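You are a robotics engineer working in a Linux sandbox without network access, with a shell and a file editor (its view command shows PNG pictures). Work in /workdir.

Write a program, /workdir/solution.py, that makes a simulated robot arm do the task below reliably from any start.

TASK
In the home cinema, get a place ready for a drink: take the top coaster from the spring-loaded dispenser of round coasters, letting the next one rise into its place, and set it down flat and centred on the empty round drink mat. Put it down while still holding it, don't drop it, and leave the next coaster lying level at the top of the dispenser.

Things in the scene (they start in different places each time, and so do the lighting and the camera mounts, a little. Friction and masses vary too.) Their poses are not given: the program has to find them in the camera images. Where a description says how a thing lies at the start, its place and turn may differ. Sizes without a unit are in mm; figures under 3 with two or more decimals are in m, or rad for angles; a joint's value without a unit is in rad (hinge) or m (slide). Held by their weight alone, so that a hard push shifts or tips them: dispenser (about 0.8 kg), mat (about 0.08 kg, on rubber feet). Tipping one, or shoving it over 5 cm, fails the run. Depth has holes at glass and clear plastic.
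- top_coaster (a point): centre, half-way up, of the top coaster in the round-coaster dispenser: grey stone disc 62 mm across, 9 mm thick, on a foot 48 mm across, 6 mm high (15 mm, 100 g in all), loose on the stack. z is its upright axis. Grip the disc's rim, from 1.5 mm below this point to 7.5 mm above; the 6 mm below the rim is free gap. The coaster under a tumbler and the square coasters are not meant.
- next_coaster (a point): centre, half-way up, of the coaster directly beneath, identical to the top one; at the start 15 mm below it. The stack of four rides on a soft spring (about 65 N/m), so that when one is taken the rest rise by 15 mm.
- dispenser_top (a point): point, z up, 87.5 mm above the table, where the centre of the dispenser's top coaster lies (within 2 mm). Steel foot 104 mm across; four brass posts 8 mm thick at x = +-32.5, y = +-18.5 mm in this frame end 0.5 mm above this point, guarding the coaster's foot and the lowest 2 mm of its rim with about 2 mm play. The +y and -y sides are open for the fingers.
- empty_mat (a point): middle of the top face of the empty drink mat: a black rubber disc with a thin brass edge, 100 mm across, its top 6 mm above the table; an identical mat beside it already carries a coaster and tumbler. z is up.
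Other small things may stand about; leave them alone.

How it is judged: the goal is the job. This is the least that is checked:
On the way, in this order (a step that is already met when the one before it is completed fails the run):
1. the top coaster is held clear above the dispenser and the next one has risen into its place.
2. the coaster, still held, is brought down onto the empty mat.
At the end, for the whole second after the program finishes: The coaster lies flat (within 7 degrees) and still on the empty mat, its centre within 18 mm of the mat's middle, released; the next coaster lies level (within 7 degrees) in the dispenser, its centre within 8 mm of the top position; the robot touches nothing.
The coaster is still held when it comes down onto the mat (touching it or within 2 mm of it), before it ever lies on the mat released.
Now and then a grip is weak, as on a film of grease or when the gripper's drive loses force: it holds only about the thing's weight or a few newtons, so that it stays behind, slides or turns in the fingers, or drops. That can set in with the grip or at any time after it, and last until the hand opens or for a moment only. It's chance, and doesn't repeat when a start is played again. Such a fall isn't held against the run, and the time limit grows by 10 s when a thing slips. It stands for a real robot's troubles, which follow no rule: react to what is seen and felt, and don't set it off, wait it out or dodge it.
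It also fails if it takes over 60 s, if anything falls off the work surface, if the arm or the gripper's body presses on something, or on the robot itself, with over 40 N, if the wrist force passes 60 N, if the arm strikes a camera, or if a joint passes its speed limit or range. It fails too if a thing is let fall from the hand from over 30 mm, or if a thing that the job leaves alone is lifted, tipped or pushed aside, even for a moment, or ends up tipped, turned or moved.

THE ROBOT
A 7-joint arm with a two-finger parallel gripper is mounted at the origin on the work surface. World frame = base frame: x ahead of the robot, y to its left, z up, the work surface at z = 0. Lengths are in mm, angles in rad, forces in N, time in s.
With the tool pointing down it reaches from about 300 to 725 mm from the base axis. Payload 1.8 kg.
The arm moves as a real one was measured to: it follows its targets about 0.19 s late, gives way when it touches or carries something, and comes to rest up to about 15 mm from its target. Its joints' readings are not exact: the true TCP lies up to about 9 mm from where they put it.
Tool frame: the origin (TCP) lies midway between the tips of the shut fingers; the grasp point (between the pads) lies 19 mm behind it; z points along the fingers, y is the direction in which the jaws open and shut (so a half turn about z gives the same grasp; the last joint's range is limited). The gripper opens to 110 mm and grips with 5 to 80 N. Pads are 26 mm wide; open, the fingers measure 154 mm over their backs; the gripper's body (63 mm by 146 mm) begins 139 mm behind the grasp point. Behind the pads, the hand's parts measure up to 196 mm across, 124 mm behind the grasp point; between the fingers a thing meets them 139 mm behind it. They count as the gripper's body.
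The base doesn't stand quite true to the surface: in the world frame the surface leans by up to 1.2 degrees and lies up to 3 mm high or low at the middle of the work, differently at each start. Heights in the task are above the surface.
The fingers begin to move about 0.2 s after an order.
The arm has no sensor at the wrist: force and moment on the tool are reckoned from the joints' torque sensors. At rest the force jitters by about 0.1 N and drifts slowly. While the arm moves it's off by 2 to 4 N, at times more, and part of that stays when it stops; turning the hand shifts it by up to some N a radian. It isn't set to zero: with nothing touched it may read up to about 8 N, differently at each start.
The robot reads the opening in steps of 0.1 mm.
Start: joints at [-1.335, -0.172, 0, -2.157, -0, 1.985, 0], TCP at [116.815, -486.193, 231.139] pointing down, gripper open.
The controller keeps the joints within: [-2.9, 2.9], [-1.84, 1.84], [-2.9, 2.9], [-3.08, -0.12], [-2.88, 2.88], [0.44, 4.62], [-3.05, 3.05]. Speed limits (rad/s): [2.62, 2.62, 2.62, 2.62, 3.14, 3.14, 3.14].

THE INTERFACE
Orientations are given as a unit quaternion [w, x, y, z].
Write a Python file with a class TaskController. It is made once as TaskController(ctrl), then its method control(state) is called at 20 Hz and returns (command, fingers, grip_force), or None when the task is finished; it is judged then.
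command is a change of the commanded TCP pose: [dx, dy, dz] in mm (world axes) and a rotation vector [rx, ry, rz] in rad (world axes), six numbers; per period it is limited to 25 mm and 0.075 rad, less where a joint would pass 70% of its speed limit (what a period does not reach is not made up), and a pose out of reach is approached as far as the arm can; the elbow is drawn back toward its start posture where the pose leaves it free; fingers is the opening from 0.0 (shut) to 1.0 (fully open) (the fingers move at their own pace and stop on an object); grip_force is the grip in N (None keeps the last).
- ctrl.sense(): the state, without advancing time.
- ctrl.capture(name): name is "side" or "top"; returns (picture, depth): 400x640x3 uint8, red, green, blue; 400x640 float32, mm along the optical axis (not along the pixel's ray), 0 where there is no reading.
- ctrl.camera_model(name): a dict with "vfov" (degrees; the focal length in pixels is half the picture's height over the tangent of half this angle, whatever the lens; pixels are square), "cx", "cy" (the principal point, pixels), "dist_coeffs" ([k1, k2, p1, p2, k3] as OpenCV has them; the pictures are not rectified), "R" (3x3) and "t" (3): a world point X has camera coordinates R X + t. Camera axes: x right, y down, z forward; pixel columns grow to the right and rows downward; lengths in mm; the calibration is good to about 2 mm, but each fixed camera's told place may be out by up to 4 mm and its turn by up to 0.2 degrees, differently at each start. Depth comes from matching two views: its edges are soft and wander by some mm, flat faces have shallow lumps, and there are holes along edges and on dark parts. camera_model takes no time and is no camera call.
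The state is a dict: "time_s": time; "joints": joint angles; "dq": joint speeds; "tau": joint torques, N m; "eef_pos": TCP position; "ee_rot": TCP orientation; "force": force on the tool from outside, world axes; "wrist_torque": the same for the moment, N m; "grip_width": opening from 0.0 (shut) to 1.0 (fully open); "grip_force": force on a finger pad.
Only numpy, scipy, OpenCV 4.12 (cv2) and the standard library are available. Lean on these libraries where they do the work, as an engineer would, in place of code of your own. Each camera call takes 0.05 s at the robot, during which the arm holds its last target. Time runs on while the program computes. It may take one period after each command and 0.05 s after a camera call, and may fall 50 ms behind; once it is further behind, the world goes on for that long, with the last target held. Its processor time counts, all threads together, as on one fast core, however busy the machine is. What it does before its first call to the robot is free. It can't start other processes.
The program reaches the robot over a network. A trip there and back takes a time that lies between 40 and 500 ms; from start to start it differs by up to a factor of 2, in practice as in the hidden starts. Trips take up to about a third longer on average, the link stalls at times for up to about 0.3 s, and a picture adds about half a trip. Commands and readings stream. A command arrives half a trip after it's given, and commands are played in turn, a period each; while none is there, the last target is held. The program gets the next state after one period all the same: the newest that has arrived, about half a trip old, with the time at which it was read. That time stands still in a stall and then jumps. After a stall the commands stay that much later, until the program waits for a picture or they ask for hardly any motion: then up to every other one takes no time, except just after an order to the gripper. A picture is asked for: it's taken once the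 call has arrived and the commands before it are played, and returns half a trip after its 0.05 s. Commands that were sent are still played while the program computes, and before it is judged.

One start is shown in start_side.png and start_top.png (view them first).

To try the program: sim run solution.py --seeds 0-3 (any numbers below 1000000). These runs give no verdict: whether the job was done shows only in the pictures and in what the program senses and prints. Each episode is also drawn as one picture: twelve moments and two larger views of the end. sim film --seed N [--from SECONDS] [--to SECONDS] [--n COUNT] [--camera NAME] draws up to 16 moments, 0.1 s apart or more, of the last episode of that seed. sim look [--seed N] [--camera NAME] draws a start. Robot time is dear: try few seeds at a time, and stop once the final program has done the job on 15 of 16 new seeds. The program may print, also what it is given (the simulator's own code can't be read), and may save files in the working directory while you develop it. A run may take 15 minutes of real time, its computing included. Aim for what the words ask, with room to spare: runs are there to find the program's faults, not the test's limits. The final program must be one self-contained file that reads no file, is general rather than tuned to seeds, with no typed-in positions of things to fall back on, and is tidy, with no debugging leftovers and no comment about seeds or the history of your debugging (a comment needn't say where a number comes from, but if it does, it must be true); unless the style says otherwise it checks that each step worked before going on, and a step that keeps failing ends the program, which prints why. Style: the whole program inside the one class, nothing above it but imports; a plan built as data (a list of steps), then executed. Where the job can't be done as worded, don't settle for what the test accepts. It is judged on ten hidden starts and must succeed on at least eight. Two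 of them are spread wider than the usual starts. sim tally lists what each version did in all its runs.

View /workdir/start_side.png

View /workdir/start_top.png

```bash
cd /workdir; ls -la; sim --help; sim run --help; sim film --help; sim look --help; nproc; python3 -V; python3 -c "import matplotlib"
```

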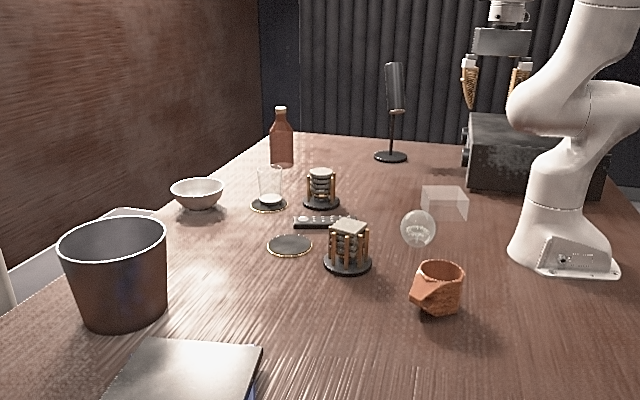

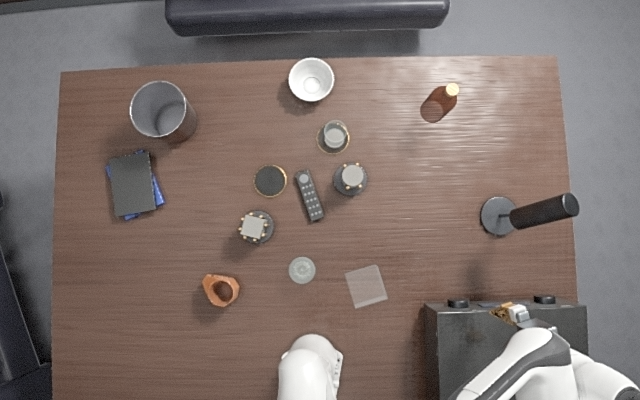

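```text
total 760
drwxr-xr-x  3 agent agent   4096 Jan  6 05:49 .
drwxr-xr-x 23 root  root    4096 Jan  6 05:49 ..
drwxr-xr-x  2 agent agent   4096 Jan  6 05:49 pics
-rw-r--r--  1 agent agent 405624 Jan  1  1970 start_side.png
-rw-r--r--  1 agent agent 354815 Jan  1  1970 start_top.png
usage: sim [-h] {run,look,film,tally} ...

positional arguments:
  {run,look,film,tally}

options:
  -h, --help            show this help message and exit
usage: sim run [-h] [--seeds SEEDS] [--film] program

positional arguments:
  program

options:
  -h, --help     show this help message and exit
  --seeds SEEDS
  --film
usage: sim film [-h] [--seed SEED] [--from START] [--to STOP] [--n N]
                [--camera CAMERA]

options:
  -h, --help       show this help message and exit
  --seed SEED
  --from START
  --to STOP
  --n N
  --camera CAMERA
usage: sim look [-h] [--seed SEED] [--camera CAMERA]

options:
  -h, --help       show this help message and exit
  --seed SEED
  --camera CAMERA
4
Python 3.13.15
Traceback (most recent call last):
  File "<string>", line 1, in <module>
    import matplotlib
ModuleNotFoundError: No module named 'matplotlib'
```

```bash
cd /workdir; mkdir -p data; cat > grab.py <<'E'
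import numpy as np, pickle, time, os
class TaskController:
    def __init__(s, ctrl):
        s.c=ctrl
    def control(s, st):
        d={'state':st}
        for n in ('top','side'):
            d[n+'_model']=s.c.camera_model(n)
            d[n]=[]
            for k in range(3):
                d[n].append(s.c.capture(n)); print(n, s.c.sense()['time_s'])
        k=len(os.listdir('/workdir/data'))
        pickle.dump(d,open('/workdir/data/g%02d_%d.pkl'%(k,os.getpid()),'wb'))
        print(k,st, d['top_model'], d['side_model'])
        return None
E
time sim run grab.py --seeds 0-1; ls data pics
```

```text
seed 0: ran (3.06 s)
  peaks (forces smoothed over 0.04 s; joint_speed as a share of its limit): {'wrist_N': 0.06, 'joint_speed': 0.0}
  printed:
    top 0.1917
    top 0.5083
    top 0.8333
    side 1.1167
    side 1.4
    side 1.6917
    0 {'time_s': 0.0, 'joints': array([-1.33500240e+00, -1.72596234e-01,  2.47646277e-04, -2.15582468e+00,
           -3.31884223e-07,  1.98525849e+00,  1.92975664e-05]), 'dq': array([-0.00269681, -0.00061792, -0.00219292,  0.00014983,  0.00107018,
            0.00416647,  0.00055898]), 'tau': array([ -1.5224168 , -28.53575671,  -1.67924236,  27.54869362,
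             0.42430536,   3.51497237,   0.12874929]), 'eef_pos': array([ 117.05779984, -486.7023426 ,  232.01309861]), 'ee_rot': array([ 6.45039367e-04,  7.85440121e-01, -6.18936819e-01,  7.83992623e-04]), 'force': array([ 2.10255577,  2.43826406, -3.98184525]), 'wrist_torque': array([ 0.40963418, -0.15376089,  0.12091118]), 'grip_force': 0.0, 'grip_width': 0.9995294117647058} {'vfov': 54.95555439761737, 'cx': 310.82179782642953, 'cy': 194.69908788966458, 'dist_coeffs': array([-0.07384537,  0.        ,  0.        ,  0.        ,  0.        ]), 'R': array([[ 0.01245851, -0.99986067, -0.01110985],
           [-0.99274835, -0.01103982, -0.11970308],
           [ 0.11956375,  0.01252061, -0.99274757]]), 't': array([ -34.73738991,  510.24179089, 1179.62921544])} {'vfov': 46.92267160590014, 'cx': 324.7357916830288, 'cy': 197.89321382167836, 'dist_coeffs': array([0.00770365, 0.        , 0.        , 0.        , 0.        ]), 'R': array([[-0.96133734, -0.27524397, -0.00844206],
           [-0.10287199,  0.38739785, -0.91615515],
           [ 0.25543662, -0.87986571, -0.40073491]]), 't': array([ 481.07117976,  141.13368072, 1036.02424774])}
seed 1: ran (3.19 s)
  peaks (forces smoothed over 0.04 s; joint_speed as a share of its limit): {'wrist_N': 0.06, 'joint_speed': 0.0}
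  printed:
    top 0.2333
    top 0.5083
    top 0.8083
    side 1.125
    side 1.4667
    side 1.775
    1 {'time_s': 0.0, 'joints': array([-1.33499789e+00, -1.72594284e-01,  2.10938820e-04, -2.15584087e+00,
            3.27941767e-06,  1.98528636e+00, -5.25517620e-06]), 'dq': array([-0.00228589,  0.00046043,  0.00282352,  0.002191  ,  0.00163467,
            0.00135446,  0.00089917]), 'tau': array([ 8.58218882e-01, -2.76654533e+01,  8.05774994e-01,  2.47788160e+01,
            8.54539894e-01,  2.30314872e+00,  1.18883560e-02]), 'eef_pos': array([ 117.04461329, -486.7081901 ,  232.00692821]), 'ee_rot': array([ 6.44299533e-04,  7.85437467e-01, -6.18940179e-01,  7.90772161e-04]), 'force': array([-0.07972894, -3.46727708, -1.05760677]), 'wrist_torque': array([-0.00261334, -0.00934834,  0.00950859]), 'grip_force': 0.0, 'grip_width': 0.9995294117647058} {'vfov': 54.95555439761737, 'cx': 310.82179782642953, 'cy': 194.69908788966458, 'dist_coeffs': array([-0.07384537,  0.        ,  0.        ,  0.        ,  0.        ]), 'R': array([[ 0.01463253, -0.99949875,  0.02807368],
           [-0.99412294, -0.01755428, -0.10682424],
           [ 0.10726351, -0.02634558, -0.99388151]]), 't': array([ -48.67122944,  514.75269853, 1165.41363452])} {'vfov': 46.92267160590014, 'cx': 324.7357916830288, 'cy': 197.89321382167836, 'dist_coeffs': array([0.00770365, 0.        , 0.        , 0.        , 0.        ]), 'R': array([[-0.96843103, -0.24892197,  0.01338642],
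           [-0.1079406 ,  0.37032731, -0.92260854],
           [ 0.22470018, -0.89492767, -0.38550524]]), 't': array([ 470.07377821,  149.69441357, 1041.41430108])}
2 run
data:
g00_881.pkl
g01_880.pkl

pics:

real	0m9.986s
user	0m0.035s
sys	0m0.000s
```

```bash
cd /workdir; sim run grab.py --seeds 2-9 | grep -E "seed|time_s" | cut -c1-60; cat > util.py <<'E'
import numpy as np, cv2, pickle, glob
def load(i): return pickle.load(open(sorted(glob.glob('/workdir/data/g*.pkl'))[i],'rb'))
def K(m):
    f=200/np.tan(np.radians(m['vfov'])/2); return np.array([[f,0,m['cx']],[0,f,m['cy']],[0,0,1]])
def cloud(m,d):
    u,v=np.meshgrid(np.arange(640.),np.arange(400.))
    n=cv2.undistortPoints(np.stack([u,v],-1).reshape(-1,1,2),K(m),m['dist_coeffs']).reshape(400,640,2)
    P=np.dstack([n*d[...,None],d]); return (P-m['t'])@m['R']
def proj(m,X):
    return cv2.projectPoints(np.asarray(X,float).reshape(-1,3),cv2.Rodrigues(m['R'])[0],m['t'],K(m),m['dist_coeffs'])[0].reshape(-1,2)
E
python3 -c "
from util import *
T=[];S=[]
for i in range(10):
    d=load(i); T.append(d['top'][0][0][60:360,140:500,::-1]); S.append(d['side'][0][0][100:400,140:500,::-1])
cv2.imwrite('t.png',np.vstack([np.hstack(T[:5]),np.hstack(T[5:])]))
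cv2.imwrite('s.png',np.vstack([np.hstack(S[:5]),np.hstack(S[5:])]))
d=load(0)
o=[]
for n,(x,y) in (('top',(220,110)),('side',(230,150))):
    im,z=d[n][0]; P=cloud(d[n+'_model'],z)
    h=cv2.applyColorMap(np.clip((P[...,2]+15)*2,0,255).astype('u1'),cv2.COLORMAP_TURBO); h[z==0]=0
    o.append(np.hstack([cv2.resize(a[y:y+140,x:x+170],None,fx=5,fy=5,interpolation=0) for a in (im[...,::-1],h)]))
cv2.imwrite('z.png',np.vstack(o))
"
```

View /workdir/t.png

View /workdir/s.png

View /workdir/z.png

```text
seed 2: ran (3.49 s)
    5 {'time_s': 0.0, 'joints': array([-1.33497374e+00, -1.7
seed 3: ran (3.36 s)
    4 {'time_s': 0.0, 'joints': array([-1.33498640e+00, -1.7
seed 4: ran (2.8 s)
    2 {'time_s': 0.0, 'joints': array([-1.33499501e+00, -1.7
seed 5: ran (2.98 s)
    3 {'time_s': 0.0, 'joints': array([-1.33498427e+00, -1.7
seed 6: ran (3.17 s)
    6 {'time_s': 0.0, 'joints': array([-1.33501158e+00, -1.7
seed 7: ran (2.68 s)
    8 {'time_s': 0.0, 'joints': array([-1.33499962e+00, -1.7
seed 8: ran (3.69 s)
    7 {'time_s': 0.0, 'joints': array([-1.33499639e+00, -1.7
seed 9: ran (3.61 s)
    9 {'time_s': 0.0, 'joints': array([-1.33498225e+00, -1.7
```

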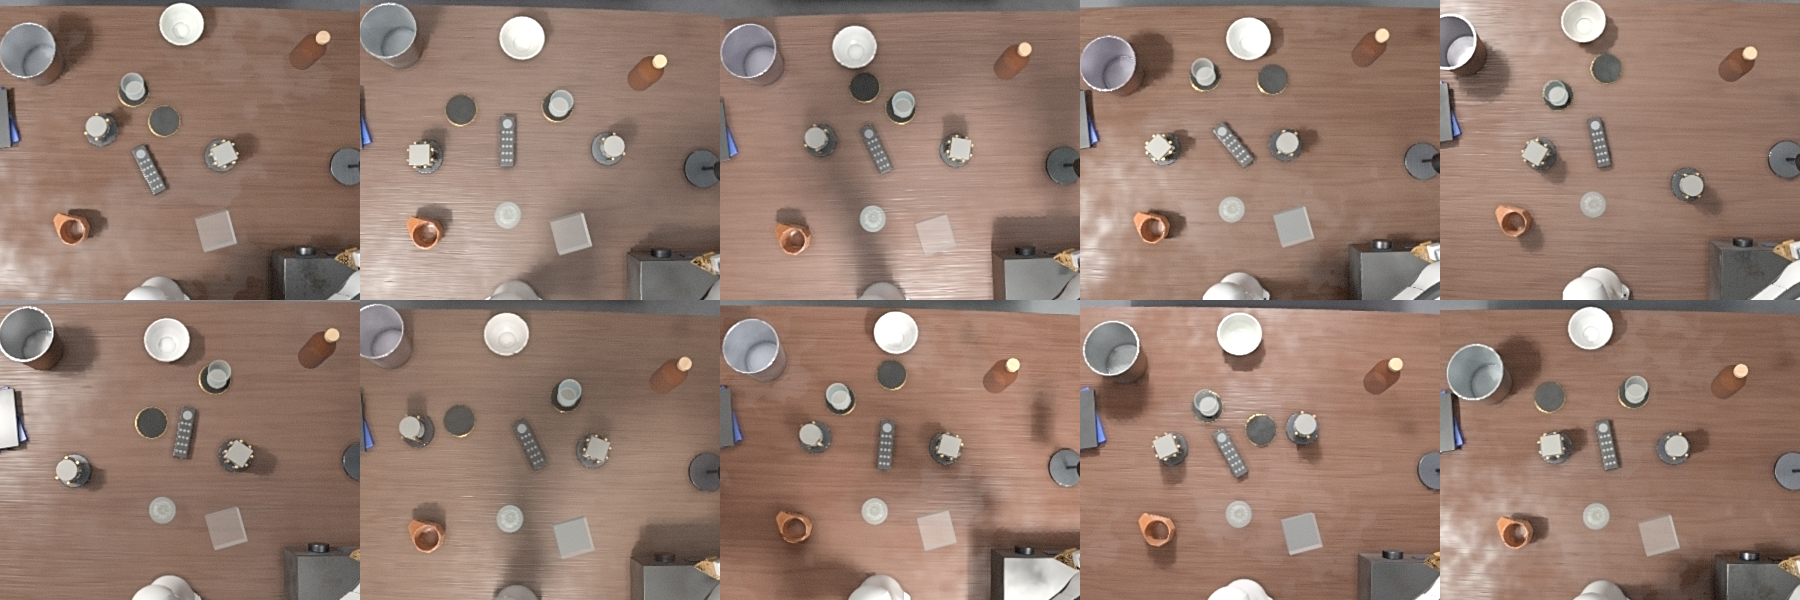

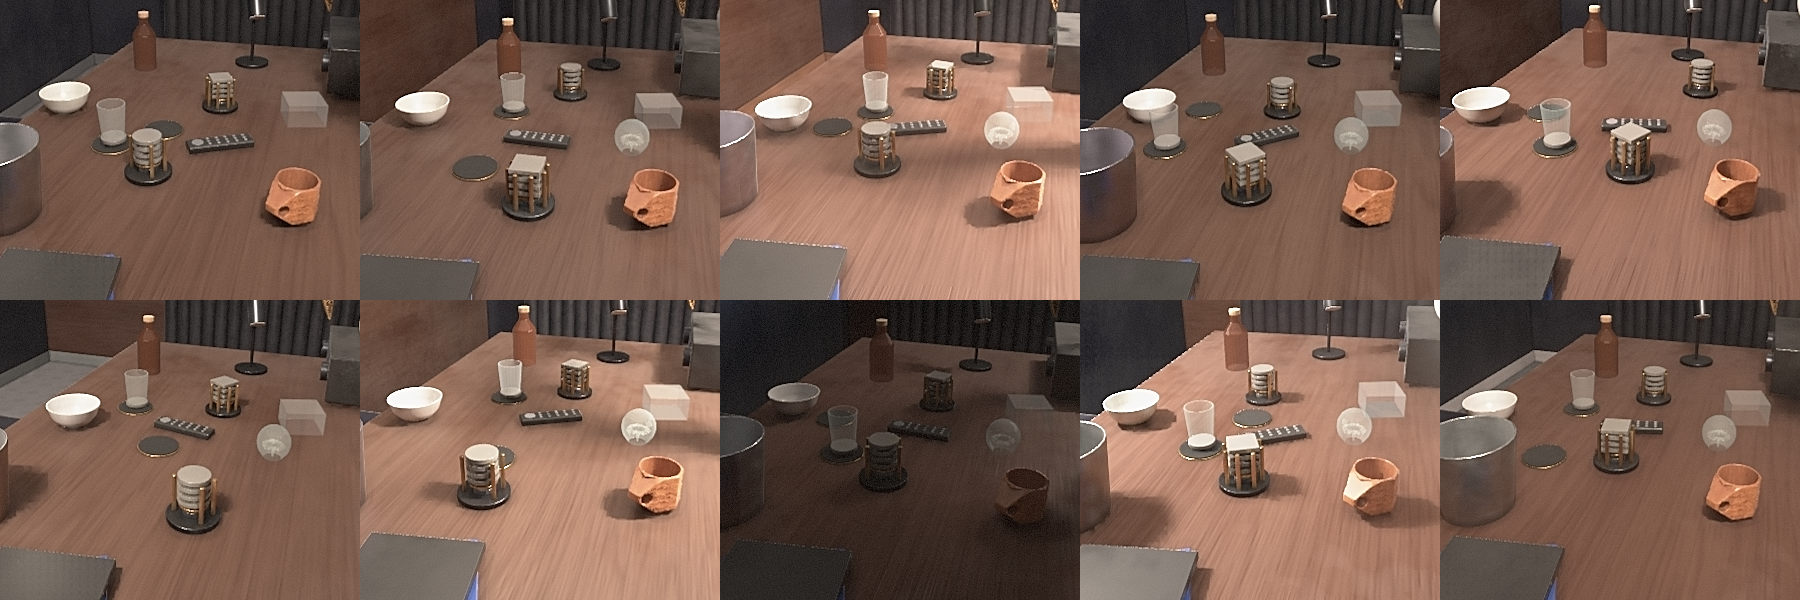

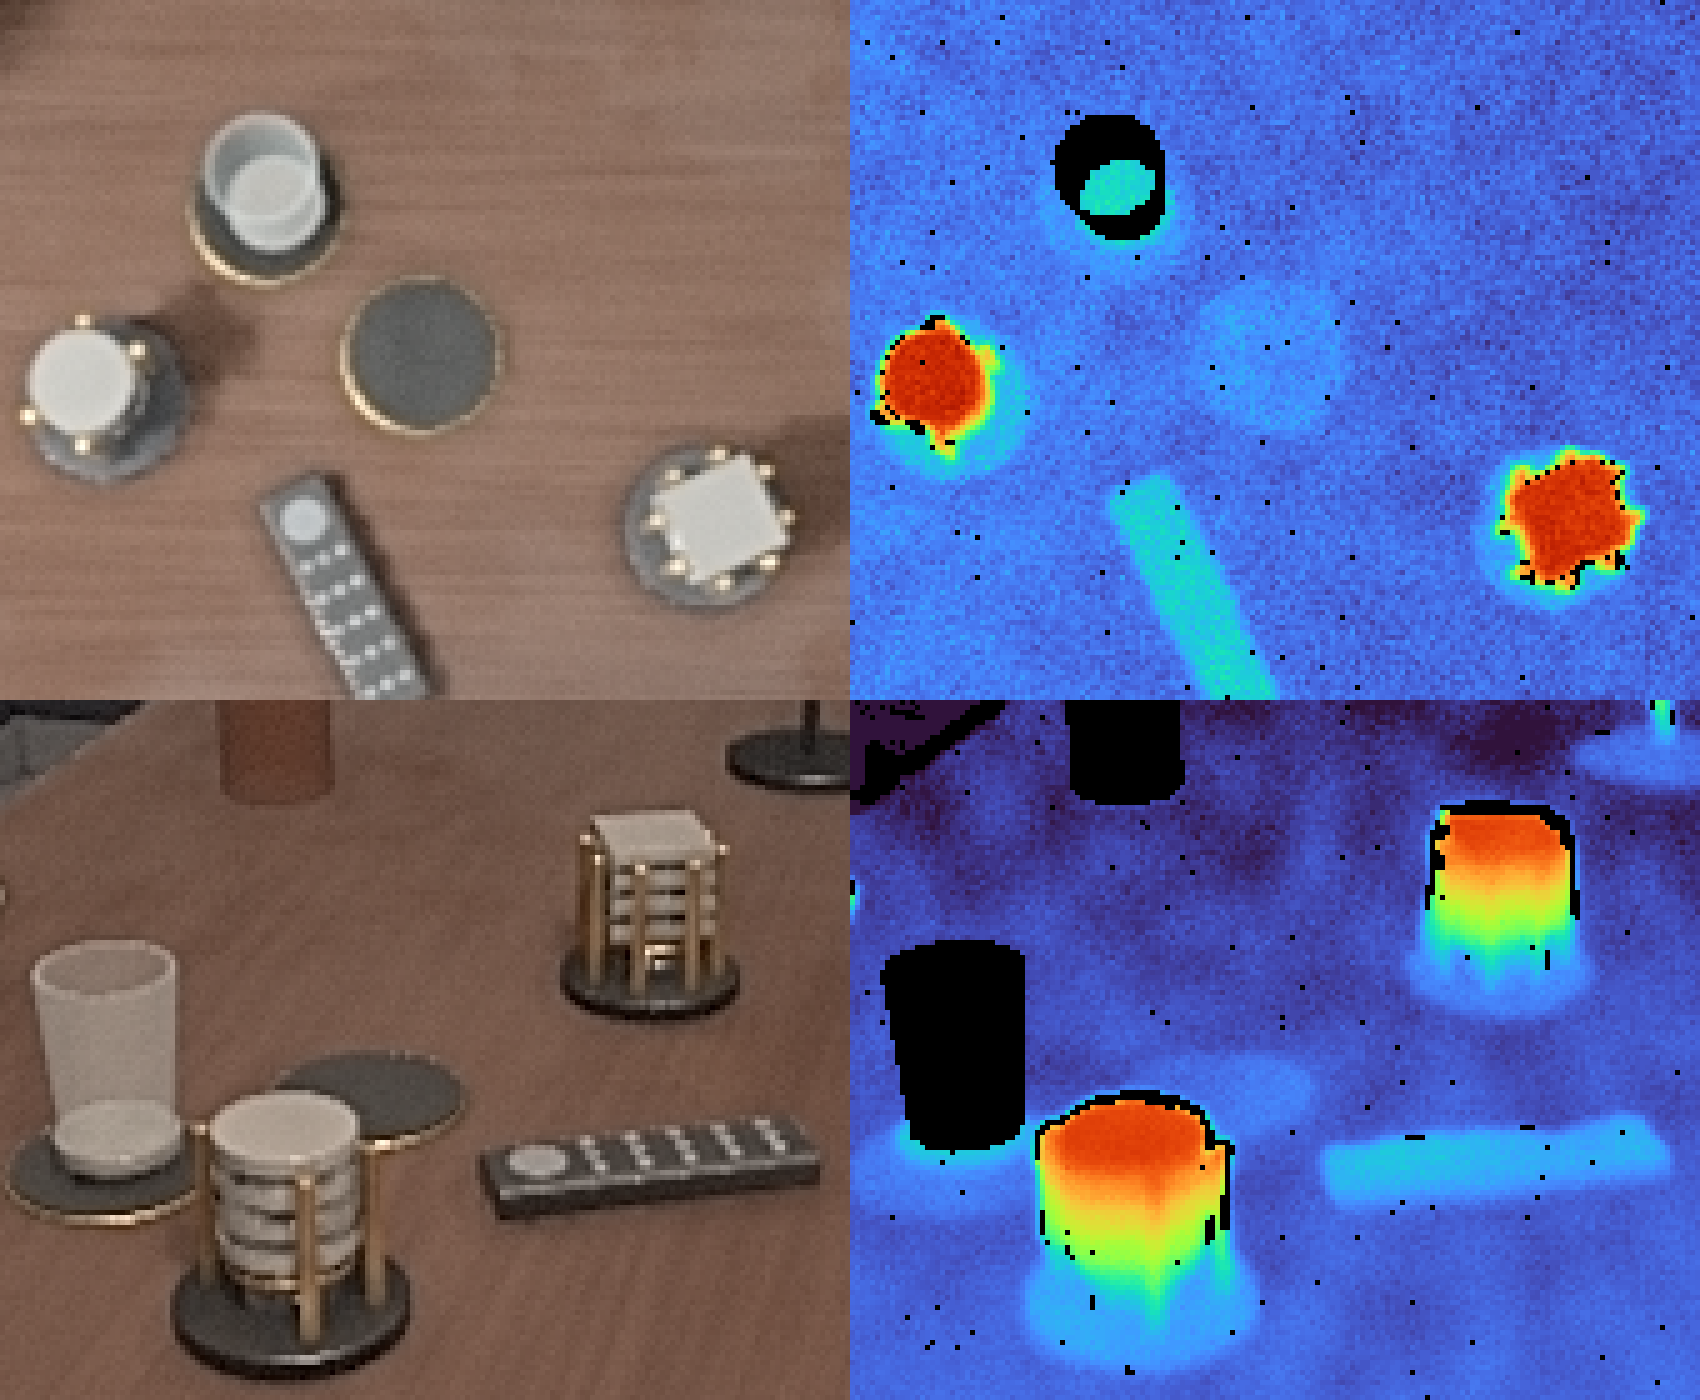

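```bash
cd /workdir; cat > a1.py <<'E'
from util import *
from scipy import ndimage as ndi
def plane(P,d):
    ok=(d>0)&(P[...,0]>280)&(P[...,0]<800)&(abs(P[...,1])<400)&(abs(P[...,2])<25)
    Q=P[ok]; A=np.c_[Q[:,:2],np.ones(len(Q))]; k=np.ones(len(Q),bool)
    for t in (8,5,4,3,3):
        c=np.linalg.lstsq(A[k],Q[k,2],rcond=None)[0]; r=Q[:,2]-A@c; k=abs(r)<t
    return c,r[k].std()
def rect(m,im,c,cen,h,half=60,s=.5):
    g=np.arange(-half,half,s); X,Y=np.meshgrid(cen[0]-g,cen[1]-g,indexing='ij')
    Z=c[0]*X+c[1]*Y+c[2]+h
    uv=proj(m,np.dstack([X,Y,Z])).reshape(*X.shape,2).astype('f4')
    return cv2.remap(im,uv[...,0],uv[...,1],cv2.INTER_CUBIC)
if __name__=='__main__':
  rows=[]
  for i in range(10):
    d=load(i); m=d['top_model']; im,z=d['top'][0]; P=cloud(m,z); c,s=plane(P,z)
    ms=d['side_model']; ims,zs=d['side'][0]; Ps=cloud(ms,zs); cs,ss=plane(Ps,zs)
    print(i,'cam',(-m['R'].T@m['t']).round(),(-ms['R'].T@ms['t']).round(),c.round(4),round(s,2),cs.round(4),round(ss,2), (c@[520,0,1]).round(1),(cs@[520,0,1]).round(1))
    for n in ('top','side'):
        a,b=d[n][0][1],d[n][1][1]; k=(a>0)&(b>0)&(a<1400); df=np.where(k,np.clip(a-b,-10,10),0); print('   temporal',n,df[k].std().round(2),cv2.blur(df,(9,9))[k].std().round(2))
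    H=P[...,2]-P[...,0]*c[0]-P[...,1]*c[1]-c[2]
    L,n=ndi.label(ndi.binary_opening((z>0)&(abs(H-95)<8),iterations=2)); row=[]
    for j in range(1,n+1):
        k=L==j; cen=P[k].mean(0)
        if k.sum()>150 and k.sum()<800 and 300<cen[0]<750 and abs(cen[1])<420:
            Hs=Ps[...,2]-Ps[...,0]*cs[0]-Ps[...,1]*cs[1]-cs[2]; kk=(np.hypot(*(Ps[...,:2]-cen[:2]).T).T<20)&(Hs>80)
            print('   ',k.sum(),cen.round(1),np.median(H[k]).round(1),np.median(Hs[kk]).round(1))
            row.append(np.vstack([rect(m,im,c,cen,92,s=.7),rect(ms,ims,cs,cen,95,s=.7)]))
    rows.append(np.hstack(row[:2]))
  cv2.imwrite('z.png',np.vstack([np.hstack(rows[:5]),np.hstack(rows[5:])])[...,::-1])
E
python3 a1.py
```

View /workdir/z.png

```text
0 cam [ 366.  -44. 1232.] [212. 989. 549.] [-2.1000e-03  1.0100e-02  3.3753e+00] 1.59 [-0.0035  0.0109 -0.7997] 1.37 2.3 -2.6
   temporal top 3.61 1.01
   temporal side 3.09 1.39
    263 [528.6 193.7  98. ] 94.0 93.0
    337 [ 450.3 -186.    96.1] 95.8 94.4
1 cam [ 387.   -9. 1215.] [237. 994. 533.] [-1.630e-02  2.500e-03  5.076e+00] 1.58 [-1.8800e-02 -2.8000e-03  8.4516e+00] 1.37 -3.4 -1.3
   temporal top 3.59 1.07
   temporal side 3.04 1.28
    282 [ 480.2 -281.7   91.1] 94.5 94.0
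    355 [447.  284.6  92.5] 94.0 95.6
2 cam [ 398.  -35. 1242.] [ 211. 1007.  531.] [-1.2200e-02 -2.1000e-03  9.0481e+00] 1.61 [-1.2900e-02 -3.6000e-03  6.6044e+00] 1.34 2.7 -0.1
   temporal top 3.66 1.05
   temporal side 3.07 1.37
    252 [521.9 189.7  95.7] 93.5 93.7
    301 [ 476.6 -240.8   97.8] 94.2 93.3
3 cam [ 371.  -52. 1243.] [220. 983. 564.] [ 7.0000e-04  1.7200e-02 -1.6809e+00] 1.6 [2.000e-04 1.720e-02 6.724e-01] 1.42 -1.3 0.8
   temporal top 3.67 1.04
   temporal side 3.1 1.39
    256 [ 473.8 -149.5   89.8] 93.8 92.5
    329 [461.4 238.2  96.7] 94.2 93.5
4 cam [ 368.  -49. 1240.] [ 219. 1001.  524.] [ 1.78000e-02  2.60000e-03 -1.05674e+01] 1.6 [ 2.0000e-02  1.9000e-03 -8.9948e+00] 1.41 -1.3 1.4
   temporal top 3.66 1.03
   temporal side 3.11 1.45
    297 [424.4 194.3  92. ] 94.6 95.7
    264 [ 334.4 -278.    87.4] 92.7 93.7
5 cam [ 359.  -55. 1210.] [211. 995. 550.] [ 0.0038  0.0148 -0.7457] 1.59 [ 0.0059  0.0132 -1.7781] 1.42 1.2 1.3
   temporal top 3.54 1.01
   temporal side 3.06 1.34
    339 [ 438.5 -200.8   92.1] 94.4 93.8
    272 [390.4 299.   99.3] 94.3 95.4
6 cam [ 380.  -30. 1214.] [ 222. 1015.  530.] [-1.2700e-02  1.6000e-03  9.2388e+00] 1.58 [-1.2800e-02  1.1000e-03  1.3702e+01] 1.37 2.6 7.0
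   temporal top 3.53 0.98
   temporal side 3.08 1.4
    295 [538.1 321.   95.3] 92.4 95.2
    328 [ 481.3 -230.8   96.6] 93.9 94.8
7 cam [ 375.  -13. 1246.] [ 241. 1015.  528.] [-6.7000e-03 -3.3000e-03  5.7305e+00] 1.59 [-6.7000e-03 -4.7000e-03  5.9486e+00] 1.42 2.2 2.5
   temporal top 3.66 1.02
   temporal side 3.11 1.4
    288 [499.2 218.7  96.8] 95.0 95.3
    317 [ 475.5 -199.9   97.4] 94.3 94.9
8 cam [ 341.  -50. 1220.] [200. 980. 542.] [ 0.012   0.0154 -5.7873] 1.59 [ 0.01    0.0152 -0.7729] 1.36 0.4 4.4
   temporal top 3.57 0.98
   temporal side 3.08 1.41
    295 [ 541.1 -171.1   91.3] 93.4 95.5
    338 [466.  238.2  98. ] 95.0 95.8
9 cam [ 396.  -28. 1229.] [ 212. 1019.  529.] [-0.0132 -0.008   5.9086] 1.6 [-0.0175 -0.0072  2.4611] 1.37 -1.0 -6.6
   temporal top 3.64 1.05
   temporal side 3.09 1.37
    308 [486.6 162.1  92. ] 93.7 94.8
    274 [ 491.6 -210.8   94.5] 93.3 94.3
```

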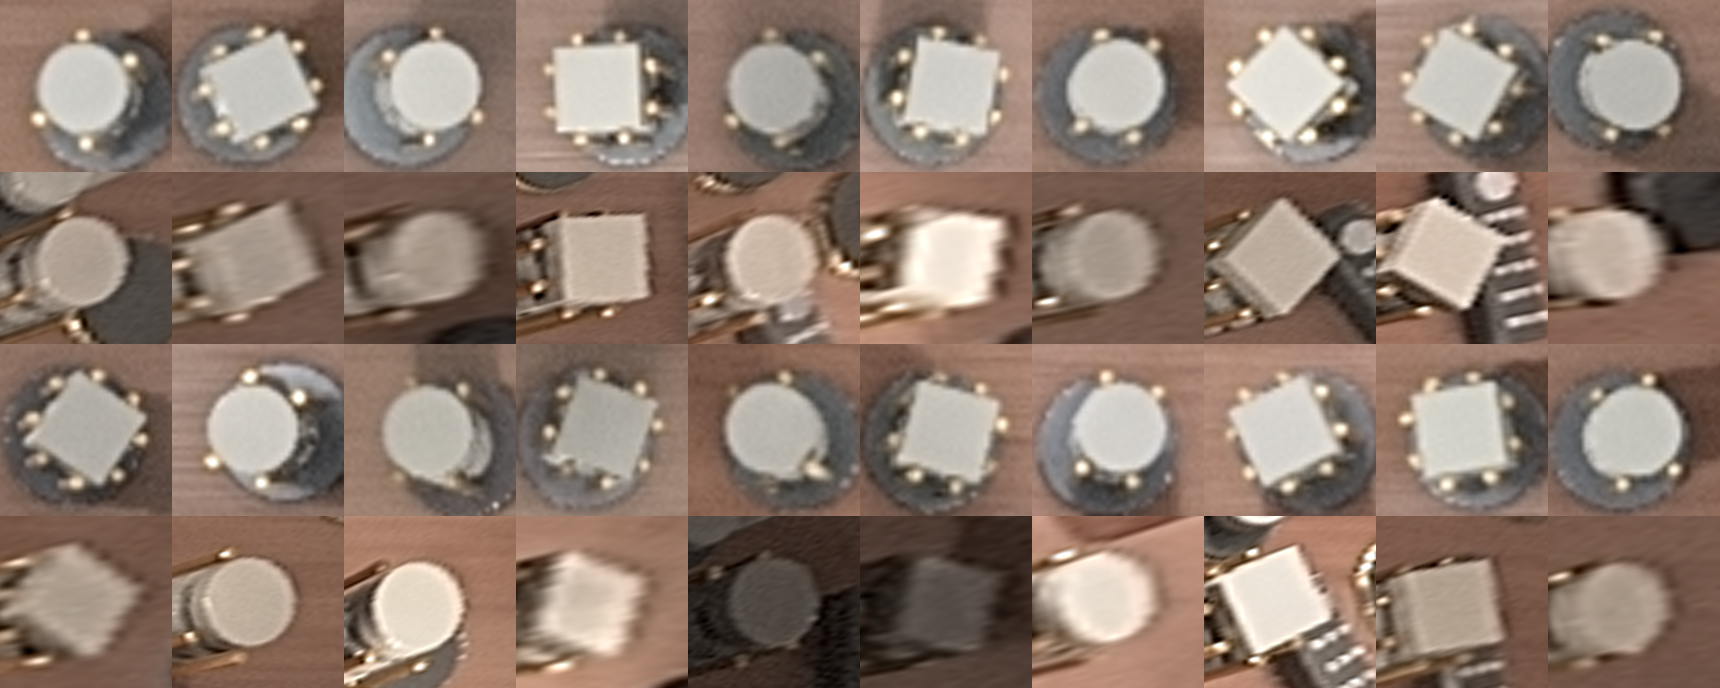

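```bash
cd /workdir; cat > per.py <<'E'
import cv2
import numpy as np
from scipy import ndimage, optimize
from scipy.spatial.transform import Rotation


class Per:
    COASTER_R = 31.0
    COASTER_H = 15.0
    STACK_TOP = 95.0
    POSTS = np.array([[32.5, 18.5], [32.5, -18.5], [-32.5, 18.5], [-32.5, -18.5]])
    POST_TOP = 88.0
    MAT_R = 50.0
    MAT_H = 6.0

    def __init__(self, ctrl):
        self.ctrl = ctrl
        self.cams = {name: self.make_camera(name) for name in ("top", "side")}

    def make_camera(self, name):
        m = self.ctrl.camera_model(name)
        f = 200.0 / np.tan(np.radians(m["vfov"]) / 2)
        K = np.array([[f, 0, m["cx"]], [0, f, m["cy"]], [0, 0, 1.0]])
        dist, R, t = (np.asarray(m[k], float) for k in ("dist_coeffs", "R", "t"))
        pixels = np.dstack(np.meshgrid(np.arange(640.0), np.arange(400.0)))
        xy = cv2.undistortPoints(pixels.reshape(-1, 1, 2), K, dist).reshape(400, 640, 2)
        rays = np.dstack([xy, np.ones((400, 640))]) @ R
        return dict(K=K, dist=dist, R=R, t=t, origin=-R.T @ t, rays=rays, plane=None)

    def look(self, name, frames=1):
        cam = self.cams[name]
        shots = [self.ctrl.capture(name) for _ in range(frames)]
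        depths = np.array([d for _, d in shots])
        count = (depths > 0).sum(0)
        depth = depths.sum(0) / np.maximum(count, 1)
        valid = count > frames // 2
        points = cam["origin"] + cam["rays"] * depth[..., None]
        if cam["plane"] is None:
            cam["plane"] = self.fit_table(points[::2, ::2][valid[::2, ::2]])
        height = np.where(valid, points[..., 2] - self.table_z(cam, points), np.nan)
        rgb = np.mean([p for p, _ in shots], axis=0, dtype=np.float32)
        return dict(cam=cam, rgb=rgb, points=points, height=height.astype(np.float32), valid=valid)

    @staticmethod
    def fit_table(p):
        p = p[(p[:, 0] > 250) & (p[:, 0] < 800) & (abs(p[:, 1]) < 420) & (abs(p[:, 2]) < 30)]
        A = np.c_[p[:, :2], np.ones(len(p))]
        keep = np.ones(len(p), bool)
        for limit in (8, 5, 4, 3, 3, 3):
            plane = np.linalg.lstsq(A[keep], p[keep, 2], rcond=None)[0]
            keep = abs(p[:, 2] - A @ plane) < limit
        return plane

    @staticmethod
    def table_z(cam, xy):
        return xy[..., :2] @ cam["plane"][:2] + cam["plane"][2]

    @staticmethod
    def project(cam, points):
        uv = cv2.projectPoints(points.reshape(-1, 3), cv2.Rodrigues(cam["R"])[0], cam["t"], cam["K"], cam["dist"])[0]
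        return uv.reshape(*points.shape[:-1], 2)

    def sample(self, view, image, xy, height, how=cv2.INTER_LINEAR):
        cam = view["cam"]
        uv = self.project(cam, np.dstack([xy, self.table_z(cam, xy) + height]))
        return cv2.remap(image, uv.astype(np.float32), None, how, borderMode=cv2.BORDER_REPLICATE)

    @staticmethod
    def polar(centre, radii, n=48):
        a = np.arange(n) * 2 * np.pi / n
        return centre + np.c_[np.cos(a), np.sin(a)][:, None] * np.asarray(radii, float)[None, :, None]

    def fit_disc(self, view, image, centre, height, radius):
        """Circle through the places where `image` falls off going outward: centre, radius, misfit."""
        for reach in (12, 8):
            radii = np.arange(radius - reach, radius + reach, 0.5)
            xy = self.polar(centre, radii)
            slope = ndimage.gaussian_filter1d(self.sample(view, image, xy, height), 2, axis=1, order=1)
            edge = xy[np.arange(len(xy)), slope.argmin(1)]
            fit = optimize.least_squares(lambda c: np.hypot(*(edge - c[:2]).T) - c[2], [*centre, radius], loss="cauchy")
            centre = fit.x[:2]
        return centre, fit.x[2], np.median(abs(fit.fun))

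    @staticmethod
    def blobs(view, mask, least):
        labels, _ = ndimage.label(ndimage.binary_opening(mask, iterations=2))
        for i, box in enumerate(ndimage.find_objects(labels), 1):
            part = labels[box] == i
            p = view["points"][box][part & view["valid"][box]]
            if len(p) >= least:
                yield p, view["height"][box][part & view["valid"][box]]

    def find_dispenser(self, view):
        found = []
        for p, h in self.blobs(view, abs(view["height"] - self.STACK_TOP) < 9, 120):
            centre = p[:, :2].mean(0)
            if not 250 < np.hypot(*centre) < 800 or np.ptp(p[:, :2], axis=0).max() > 110:
                continue
            centre, radius, misfit = self.fit_disc(view, view["rgb"][..., 2].copy(), centre, self.STACK_TOP, self.COASTER_R)
            foot = np.nanmedian(self.sample(view, view["height"], self.polar(centre, [47]), 10, cv2.INTER_NEAREST))
            print('  disp', centre.round(1), round(radius,1), round(misfit,2), foot)
            found.append((misfit + abs(radius - self.COASTER_R) / 2, centre))
        return min(found, key=lambda f: f[0])[1]

    def post_scores(self, view, centre):
        yaws = np.radians(np.arange(-90, 90, 2.0))
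        z = np.exp(1j * yaws)[:, None] * (self.POSTS @ [1, 1j])
        xy = centre + np.dstack([z.real, z.imag])
        r, g, b = np.moveaxis(view["rgb"], 2, 0)
        brass = g - b - 0.3 * abs(r - g)
        a = np.sqrt(np.maximum(self.sample(view, brass, xy, self.POST_TOP - 2), 0)).mean(1)
        tall = np.clip(np.nan_to_num(view["height"], nan=60), 20, 90)
        d = self.sample(view, tall, xy, self.POST_TOP - 2).mean(1)
        return yaws, a, d

    def find_mat(self, view):
        r, g, b = np.moveaxis(view["rgb"], 2, 0)
        red = cv2.GaussianBlur((r - b) / (r + g + b + 10), (0, 0), 0.7)
        low = cv2.blur(np.nan_to_num(view["height"], nan=0), (3, 3))
        table = np.median(red[abs(view["height"]) < 3])
        found = []
        for p, h in self.blobs(view, (red < table / 2) & (abs(low - self.MAT_H) < 6), 300):
            centre = p[:, :2].mean(0)
            if not 250 < np.hypot(*centre) < 850 or np.ptp(p[:, :2], axis=0).max() > 160:
                continue
            centre, radius, misfit = self.fit_disc(view, -red, centre, self.MAT_H, self.MAT_R)
            face = self.sample(view, view["height"], self.polar(centre, np.arange(4, 40, 4)), self.MAT_H, cv2.INTER_NEAREST)
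            flat = np.mean(abs(face - self.MAT_H) < 5)
            print('  mat', len(p), centre.round(1), round(radius,1), round(misfit,2), flat.round(2), np.nanmedian(face).round(1))
            found.append((misfit + abs(radius - 48) / 2 + 10 * (1 - flat), centre))
        return min(found, key=lambda f: f[0])[1]
E
cat > a2.py <<'E'
from util import *
from per import Per
import time
class C:
    def __init__(s,d): s.d=d; s.k=0
    def camera_model(s,n): return s.d[n+'_model']
    def capture(s,n): s.k+=1; return s.d[n][s.k%3]
if __name__=='__main__':
  for i in range(10):
    p=Per(C(load(i))); t=time.time(); v=p.look('top',3); print(i)
    c=p.find_dispenser(v); y,a,d=p.post_scores(v,c); m=p.find_mat(v)
    def pk(a):
        k=a.argmax(); far=abs((np.degrees(y-y[k])+90)%180-90)>20
        return round(np.degrees(y[k])),round(float(a[k]),1),round(float(a[far].max()),1),round(float(np.median(a)),1)
    print('  yaw',pk(a),pk(d),round(time.time()-t,2))
E
python3 a2.py
```

```text
0
  disp [527.  195.1] 31.4 0.55 11.886786
  disp [ 453.8 -183.7] 35.2 2.03 13.487819
  mat 585 [555.4  -1.6] 48.5 0.9 1.0 6.0
  mat 591 [ 414.5 -596.1] 55.0 0.58 0.39 11.5
  mat 379 [ 10.3 775.3] 49.6 3.4 0.64 1.4
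  mat 324 [ 53.8 457.6] 49.4 1.06 0.4 0.4
  mat 377 [-82.1 486.4] 45.5 1.33 0.53 1.1
  yaw (-26, 4.5, 3.2, 2.6) (-28, 60.9, 46.2, 30.1) 0.2
1
  disp [ 480.7 -284.6] 31.2 0.51 11.966208
  disp [445.2 286.2] 31.7 1.79 14.086763
  mat 371 [820.9  -3.5] 55.6 0.7 0.9 6.4
  mat 519 [597.1 184.6] 43.9 0.14 1.0 5.9
  mat 601 [ 56.  411.4] 47.6 2.83 0.37 0.4
  yaw (26, 3.8, 2.9, 2.3) (26, 65.7, 48.8, 30.8) 0.12
2
  disp [520.2 189.9] 31.1 0.48 11.561771
  disp [ 476.2 -242.8] 31.4 2.0 13.052631
  mat 358 [807.5  71.9] 50.5 1.52 0.86 5.5
  mat 487 [694.   44.5] 43.8 0.2 0.99 6.2
  yaw (-24, 3.8, 2.8, 2.3) (-24, 62.6, 48.0, 29.2) 0.1
3
  disp [ 473.8 -148.7] 32.2 0.9 11.717375
  disp [462.4 239.9] 30.5 1.18 13.622386
  mat 324 [815.9 -28. ] 55.5 0.87 0.88 5.7
  mat 712 [720.8 405.8] 53.2 2.56 0.98 4.2
  mat 546 [ 694.3 -112. ] 44.5 0.43 1.0 6.3
  mat 300 [ 420.7 -587. ] 51.1 1.72 0.26 12.0
  yaw (-90, 4.3, 4.2, 3.6) (-52, 74.8, 74.8, 54.3) 0.15
4
  disp [426.  194.6] 30.7 0.96 11.638074
  disp [ 335.3 -277.9] 31.6 0.6 12.703083
  mat 565 [710.7 -16.2] 44.2 0.18 0.99 6.7
  yaw (4, 3.8, 2.8, 2.2) (4, 67.4, 45.2, 25.4) 0.09
5
  disp [ 440.  -201.5] 30.6 0.79 13.016767
  disp [390.7 301.7] 31.3 0.29 13.823962
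  mat 363 [795.9  18.4] 52.7 3.02 0.86 5.9
  mat 507 [544.1  60.1] 43.6 0.1 1.0 6.9
  mat 548 [ 427.3 -591.8] 51.5 2.47 0.4 11.4
  yaw (-28, 4.2, 3.1, 2.5) (-24, 62.1, 51.6, 36.9) 0.13
6
  disp [536.6 321.7] 31.2 0.32 14.023819
  disp [ 482.4 -231.7] 30.7 1.17 14.724082
  mat 349 [837.7  51.9] 50.1 1.53 0.83 4.8
  mat 535 [573.9 191.6] 44.3 0.27 1.0 5.8
  yaw (-6, 3.9, 3.2, 2.8) (-6, 73.6, 58.4, 44.1) 0.1
7
  disp [499.8 219.8] 31.9 0.52 10.981948
  disp [ 474.1 -201.3] 30.6 0.86 13.610352
  mat 376 [842.5 -31.6] 55.9 0.44 0.92 5.6
  mat 532 [715.9 -20.9] 44.1 0.18 1.0 5.5
  yaw (18, 3.7, 2.8, 2.3) (16, 71.8, 49.8, 30.2) 0.1
8
  disp [ 542.4 -172.8] 31.2 0.63 11.269598
  disp [465.1 242. ] 30.6 1.05 13.385838
  mat 356 [825.9  32.9] 46.4 1.02 0.78 4.4
  mat 640 [534.9 -41.3] 44.3 0.34 0.99 7.3
  yaw (-16, 4.3, 2.1, 1.5) (-18, 67.6, 44.9, 29.9) 0.1
9
  disp [486.7 163.2] 30.6 0.89 13.09251
  disp [ 490.9 -211.6] 31.6 0.92 12.167788
  mat 657 [704.9 405.8] 52.6 1.34 0.99 4.4
  mat 585 [652.8 189.3] 45.2 0.48 0.99 7.7
  mat 343 [ 52.5 497.6] 55.1 0.95 0.61 1.5
  yaw (12, 4.1, 3.8, 3.3) (18, 75.4, 66.3, 48.4) 0.13
```

```bash
cd /workdir; python3 - <<'E'
s=open('per.py').read()
a=s.index('    def find_dispenser'); 
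s=s[:a]+'''    def find_dispenser(self, view):
        found = []
        for p, h in self.blobs(view, abs(view["height"] - self.STACK_TOP) < 9, 120):
            centre = p[:, :2].mean(0)
            if not 250 < np.hypot(*centre) < 800 or np.ptp(p[:, :2], axis=0).max() > 110:
                continue
            centre, radius, misfit = self.fit_disc(view, view["rgb"][..., 2].copy(), centre, self.STACK_TOP, self.COASTER_R)
            ring = self.sample(view, view["rgb"][..., 2].copy(), self.polar(centre, np.arange(29, 37)), self.STACK_TOP).mean(1)
            face = self.sample(view, view["rgb"][..., 2].copy(), self.polar(centre, [10, 20]), self.STACK_TOP).mean()
            corners = abs(np.fft.rfft(ring)[4]) / len(ring) / (face - ring.min())
            print('  disp', centre.round(1), round(radius,1), round(misfit,2), round(corners,3))
            found.append((corners, centre))
        return min(found, key=lambda f: f[0])[1]

'''+s[s.index('    def post_scores'):s.index('    def find_mat')]+'''    def find_mat(self, view):
        r, g, b = np.moveaxis(view["rgb"], 2, 0)
        red = cv2.GaussianBlur((r - b) / (r + g + b + 10), (0, 0), 0.7)
        grey = red < np.median(red[abs(view["height"]) < 3]) / 2
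        low = cv2.blur(np.nan_to_num(view["height"], nan=self.MAT_H), (3, 3))
        xy = np.dstack(np.meshgrid(np.arange(200.0, 860, 4), np.arange(-520.0, 520, 4)))
        h = self.sample(view, low, xy, self.MAT_H)
        rubber = self.sample(view, (grey & (abs(low - self.MAT_H) < 4)).astype("f4"), xy, self.MAT_H)
        d = 4 * np.hypot(*np.mgrid[-16:17, -16:17])
        disc, ring = (d < 42).astype("f4"), ((d > 54) & (d < 64)).astype("f4")
        score = cv2.filter2D(rubber, -1, disc / disc.sum()) + cv2.filter2D((abs(h) < 3.5).astype("f4"), -1, ring / ring.sum()) / 2
        best = xy.reshape(-1, 2)[score.argmax()]
        centre, radius, misfit = self.fit_disc(view, -red, best, self.MAT_H, self.MAT_R - 5)
        print('  mat', best, centre.round(1), round(radius,1), round(misfit,2), score.max().round(2), score[np.hypot(*(xy-best).T).T>70].max().round(2))
        return centre
'''
open('per.py','w').write(s)
E
python3 a2.py
cat > exp_tail.py <<'E'

import pickle
class TaskController(Per):
    def __init__(s, ctrl):
        super().__init__(ctrl); s.g=None; s.log=[]; s.pics={}; s.open=1.0
    def control(s, st):
        s.st=st
        if s.g is None:
            s.pos=st['eef_pos'].copy(); s.rot=Rotation.from_quat(st['ee_rot'],scalar_first=True); s.g=s.run(); s.tag=''
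        p,r=s.pos.copy(),s.rot
        try: next(s.g)
        except StopIteration:
            pickle.dump(dict(log=s.log,pics=s.pics,models={n:s.ctrl.camera_model(n) for n in('top','side')},info=s.info),open('/workdir/data/e_%d.pkl'%s.info['c'][0],'wb')); return None
        s.log.append(dict(st,cmd=s.pos.copy(),tag=s.tag,open=s.open))
        return np.r_[s.pos-p,(s.rot*r.inv()).as_rotvec()], s.open, 20.
    def move(s,p,yaw=None,T=1.,polar=False):
        p0,r0=s.pos.copy(),s.rot; p=np.array(p,float)
        r1=r0 if yaw is None else Rotation.from_euler('xz',[np.pi,yaw])
        w=(r1*r0.inv()).as_rotvec(); n=int(T*20)
        for k in range(1,n+1):
            u=k/n; u=u*u*(3-2*u)
            s.pos=p0+(p-p0)*u
            if polar:
                a=np.arctan2(p0[1],p0[0])*(1-u)+u*np.arctan2(p[1],p[0]); r=np.hypot(*p0[:2])*(1-u)+u*np.hypot(*p[:2]); s.pos[:2]=r*np.cos(a),r*np.sin(a)
            s.rot=Rotation.from_rotvec(w*u)*r0
            yield
    def wait(s,T):
        for _ in range(int(T*20)): yield
    def snap(s,n):
        s.pics[n]=dict(side=[s.ctrl.capture('side') for _ in range(3)],top=[s.ctrl.capture('top')],st=s.ctrl.sense())
    def run(s):
        s.snap('start')
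        v=s.look('top',2); c=s.find_dispenser(v); y,a,d=s.post_scores(v,c); yaw=y[(a+d/20).argmax()]; m=s.find_mat(v)
        s.info=dict(c=c,yaw=yaw,m=m,plane=v['cam']['plane'])
        s.open=.8; s.tag='go'
        yield from s.move([*c,240],yaw,2.5,True)
        yield from s.move([*c,135],yaw,1)
        s.tag='hover'; yield from s.wait(1.5); s.snap('open')
        s.open=0; s.tag='shut'; yield from s.wait(1.5); s.snap('shut')
        for ax in range(3):
            s.tag='ramp%d'%ax; e=np.eye(3)[ax]
            yield from s.move(s.pos+8*e,T=.5); yield from s.wait(1)
            yield from s.move(s.pos-2*e,T=.2); yield from s.wait(.8)
            yield from s.move(s.pos-6*e,T=.3); yield from s.wait(1)
        s.tag='tomat'
        yield from s.move(s.pos+[0,0,50],T=.6)
        yield from s.move([*m,185],T=1.5)
        yield from s.move([*m,40],T=1.5); yield from s.wait(1); s.snap('mat')
        s.tag='touch'; f0=s.st['force'][2]
        for k in range(120):
            s.pos=s.pos-[0,0,.6]; yield
            if s.st['force'][2]-f0>9: break
        s.tag='held'; yield from s.wait(1); s.snap('touch')
        s.tag='up'; yield from s.move(s.pos+[0,0,40],T=2); yield from s.wait(.5)
E
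cat per.py exp_tail.py > exp.py; sim run exp.py --seeds 0-1; ls data pics
```

```text
0
  disp [527.  195.1] 31.4 0.55 0.052
  disp [ 453.8 -183.7] 35.2 2.03 0.098
  mat [560.  -8.] [560.2  -6.9] 42.9 0.58 1.49 1.25
  yaw (-26, 4.5, 3.2, 2.6) (-28, 60.9, 46.2, 30.1) 0.18
1
  disp [ 480.7 -284.6] 31.2 0.51 0.02
  disp [445.2 286.2] 31.7 1.79 0.207
  mat [268.  28.] [267.7  28.1] 41.8 0.37 1.48 1.45
  yaw (26, 3.8, 2.9, 2.3) (26, 65.7, 48.8, 30.8) 0.13
2
  disp [520.2 189.9] 31.1 0.48 0.032
  disp [ 476.2 -242.8] 31.4 2.0 0.164
  mat [268.  28.] [267.4  26.6] 42.5 0.33 1.46 1.43
  yaw (-24, 3.8, 2.8, 2.3) (-24, 62.6, 48.0, 29.2) 0.11
3
  disp [ 473.8 -148.7] 32.2 0.9 0.042
  disp [462.4 239.9] 30.5 1.18 0.183
  mat [ 696. -112.] [ 694.3 -111.9] 44.0 0.58 1.49 1.45
  yaw (-12, 4.0, 2.2, 1.6) (-12, 63.2, 43.7, 23.0) 0.13
4
  disp [426.  194.6] 30.7 0.96 0.205
  disp [ 335.3 -277.9] 31.6 0.6 0.007
  mat [712. -16.] [710.8 -16.1] 43.4 0.67 1.48 1.45
  yaw (4, 3.8, 2.8, 2.2) (4, 67.4, 45.2, 25.4) 0.12
5
  disp [ 440.  -201.5] 30.6 0.79 0.232
  disp [390.7 301.7] 31.3 0.29 0.05
  mat [272.  24.] [270.8  25.6] 42.0 0.4 1.44 1.42
  yaw (-28, 4.2, 3.1, 2.5) (-24, 62.1, 51.6, 36.9) 0.12
6
  disp [536.6 321.7] 31.2 0.32 0.019
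  disp [ 482.4 -231.7] 30.7 1.17 0.174
  mat [268.  24.] [268.9  23. ] 42.4 0.34 1.47 1.46
  yaw (-6, 3.9, 3.2, 2.8) (-6, 73.6, 58.4, 44.1) 0.12
7
  disp [499.8 219.8] 31.9 0.52 0.046
  disp [ 474.1 -201.3] 30.6 0.86 0.207
  mat [716. -20.] [715.9 -21.1] 42.7 0.31 1.49 1.46
  yaw (18, 3.7, 2.8, 2.3) (16, 71.8, 49.8, 30.2) 0.11
8
  disp [ 542.4 -172.8] 31.2 0.63 0.031
  disp [465.1 242. ] 30.6 1.05 0.234
  mat [536. -40.] [534.7 -41.5] 43.2 0.97 1.5 1.47
  yaw (-16, 4.3, 2.1, 1.5) (-18, 67.6, 44.9, 29.9) 0.11
9
  disp [486.7 163.2] 30.6 0.89 0.231
  disp [ 490.9 -211.6] 31.6 0.92 0.008
  mat [652. 188.] [653.2 188.9] 44.7 0.72 1.5 1.47
  yaw (16, 4.0, 2.7, 2.0) (14, 61.6, 46.7, 27.6) 0.12
seed 0: ran (38.06 s, 0.07 s of it while the program computed)
  peaks (forces smoothed over 0.04 s; joint_speed as a share of its limit): {'wrist_N': 13.48, 'joint_speed': 0.24}
  printed:
      disp [527.  195.1] 31.4 0.48 0.051
      disp [ 449.8 -187.2] 30.9 1.44 0.178
      mat [560.  -8.] [560.1  -7. ] 43.0 0.5 1.49 1.25
seed 1: ran (38.32 s)
  peaks (forces smoothed over 0.04 s; joint_speed as a share of its limit): {'wrist_N': 18.07, 'joint_speed': 0.44}
  printed:
      disp [ 480.7 -284.6] 31.2 0.45 0.02
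      disp [444.6 286.7] 31.1 1.31 0.219
      mat [268.  28.] [267.4  28.2] 41.7 0.63 1.48 1.44
seed 0 drawn, picture: /workdir/pics/film_12_0.png
seed 1 drawn, picture: /workdir/pics/film_12_1.png
2 run
data:
e_480.pkl
e_526.pkl
g00_881.pkl
g01_880.pkl
g02_1467.pkl
g03_1468.pkl
g04_1465.pkl
g05_1463.pkl
g06_2584.pkl
g07_2589.pkl
g08_2587.pkl
g09_2593.pkl

pics:
film_12_0.png
film_12_1.png
```

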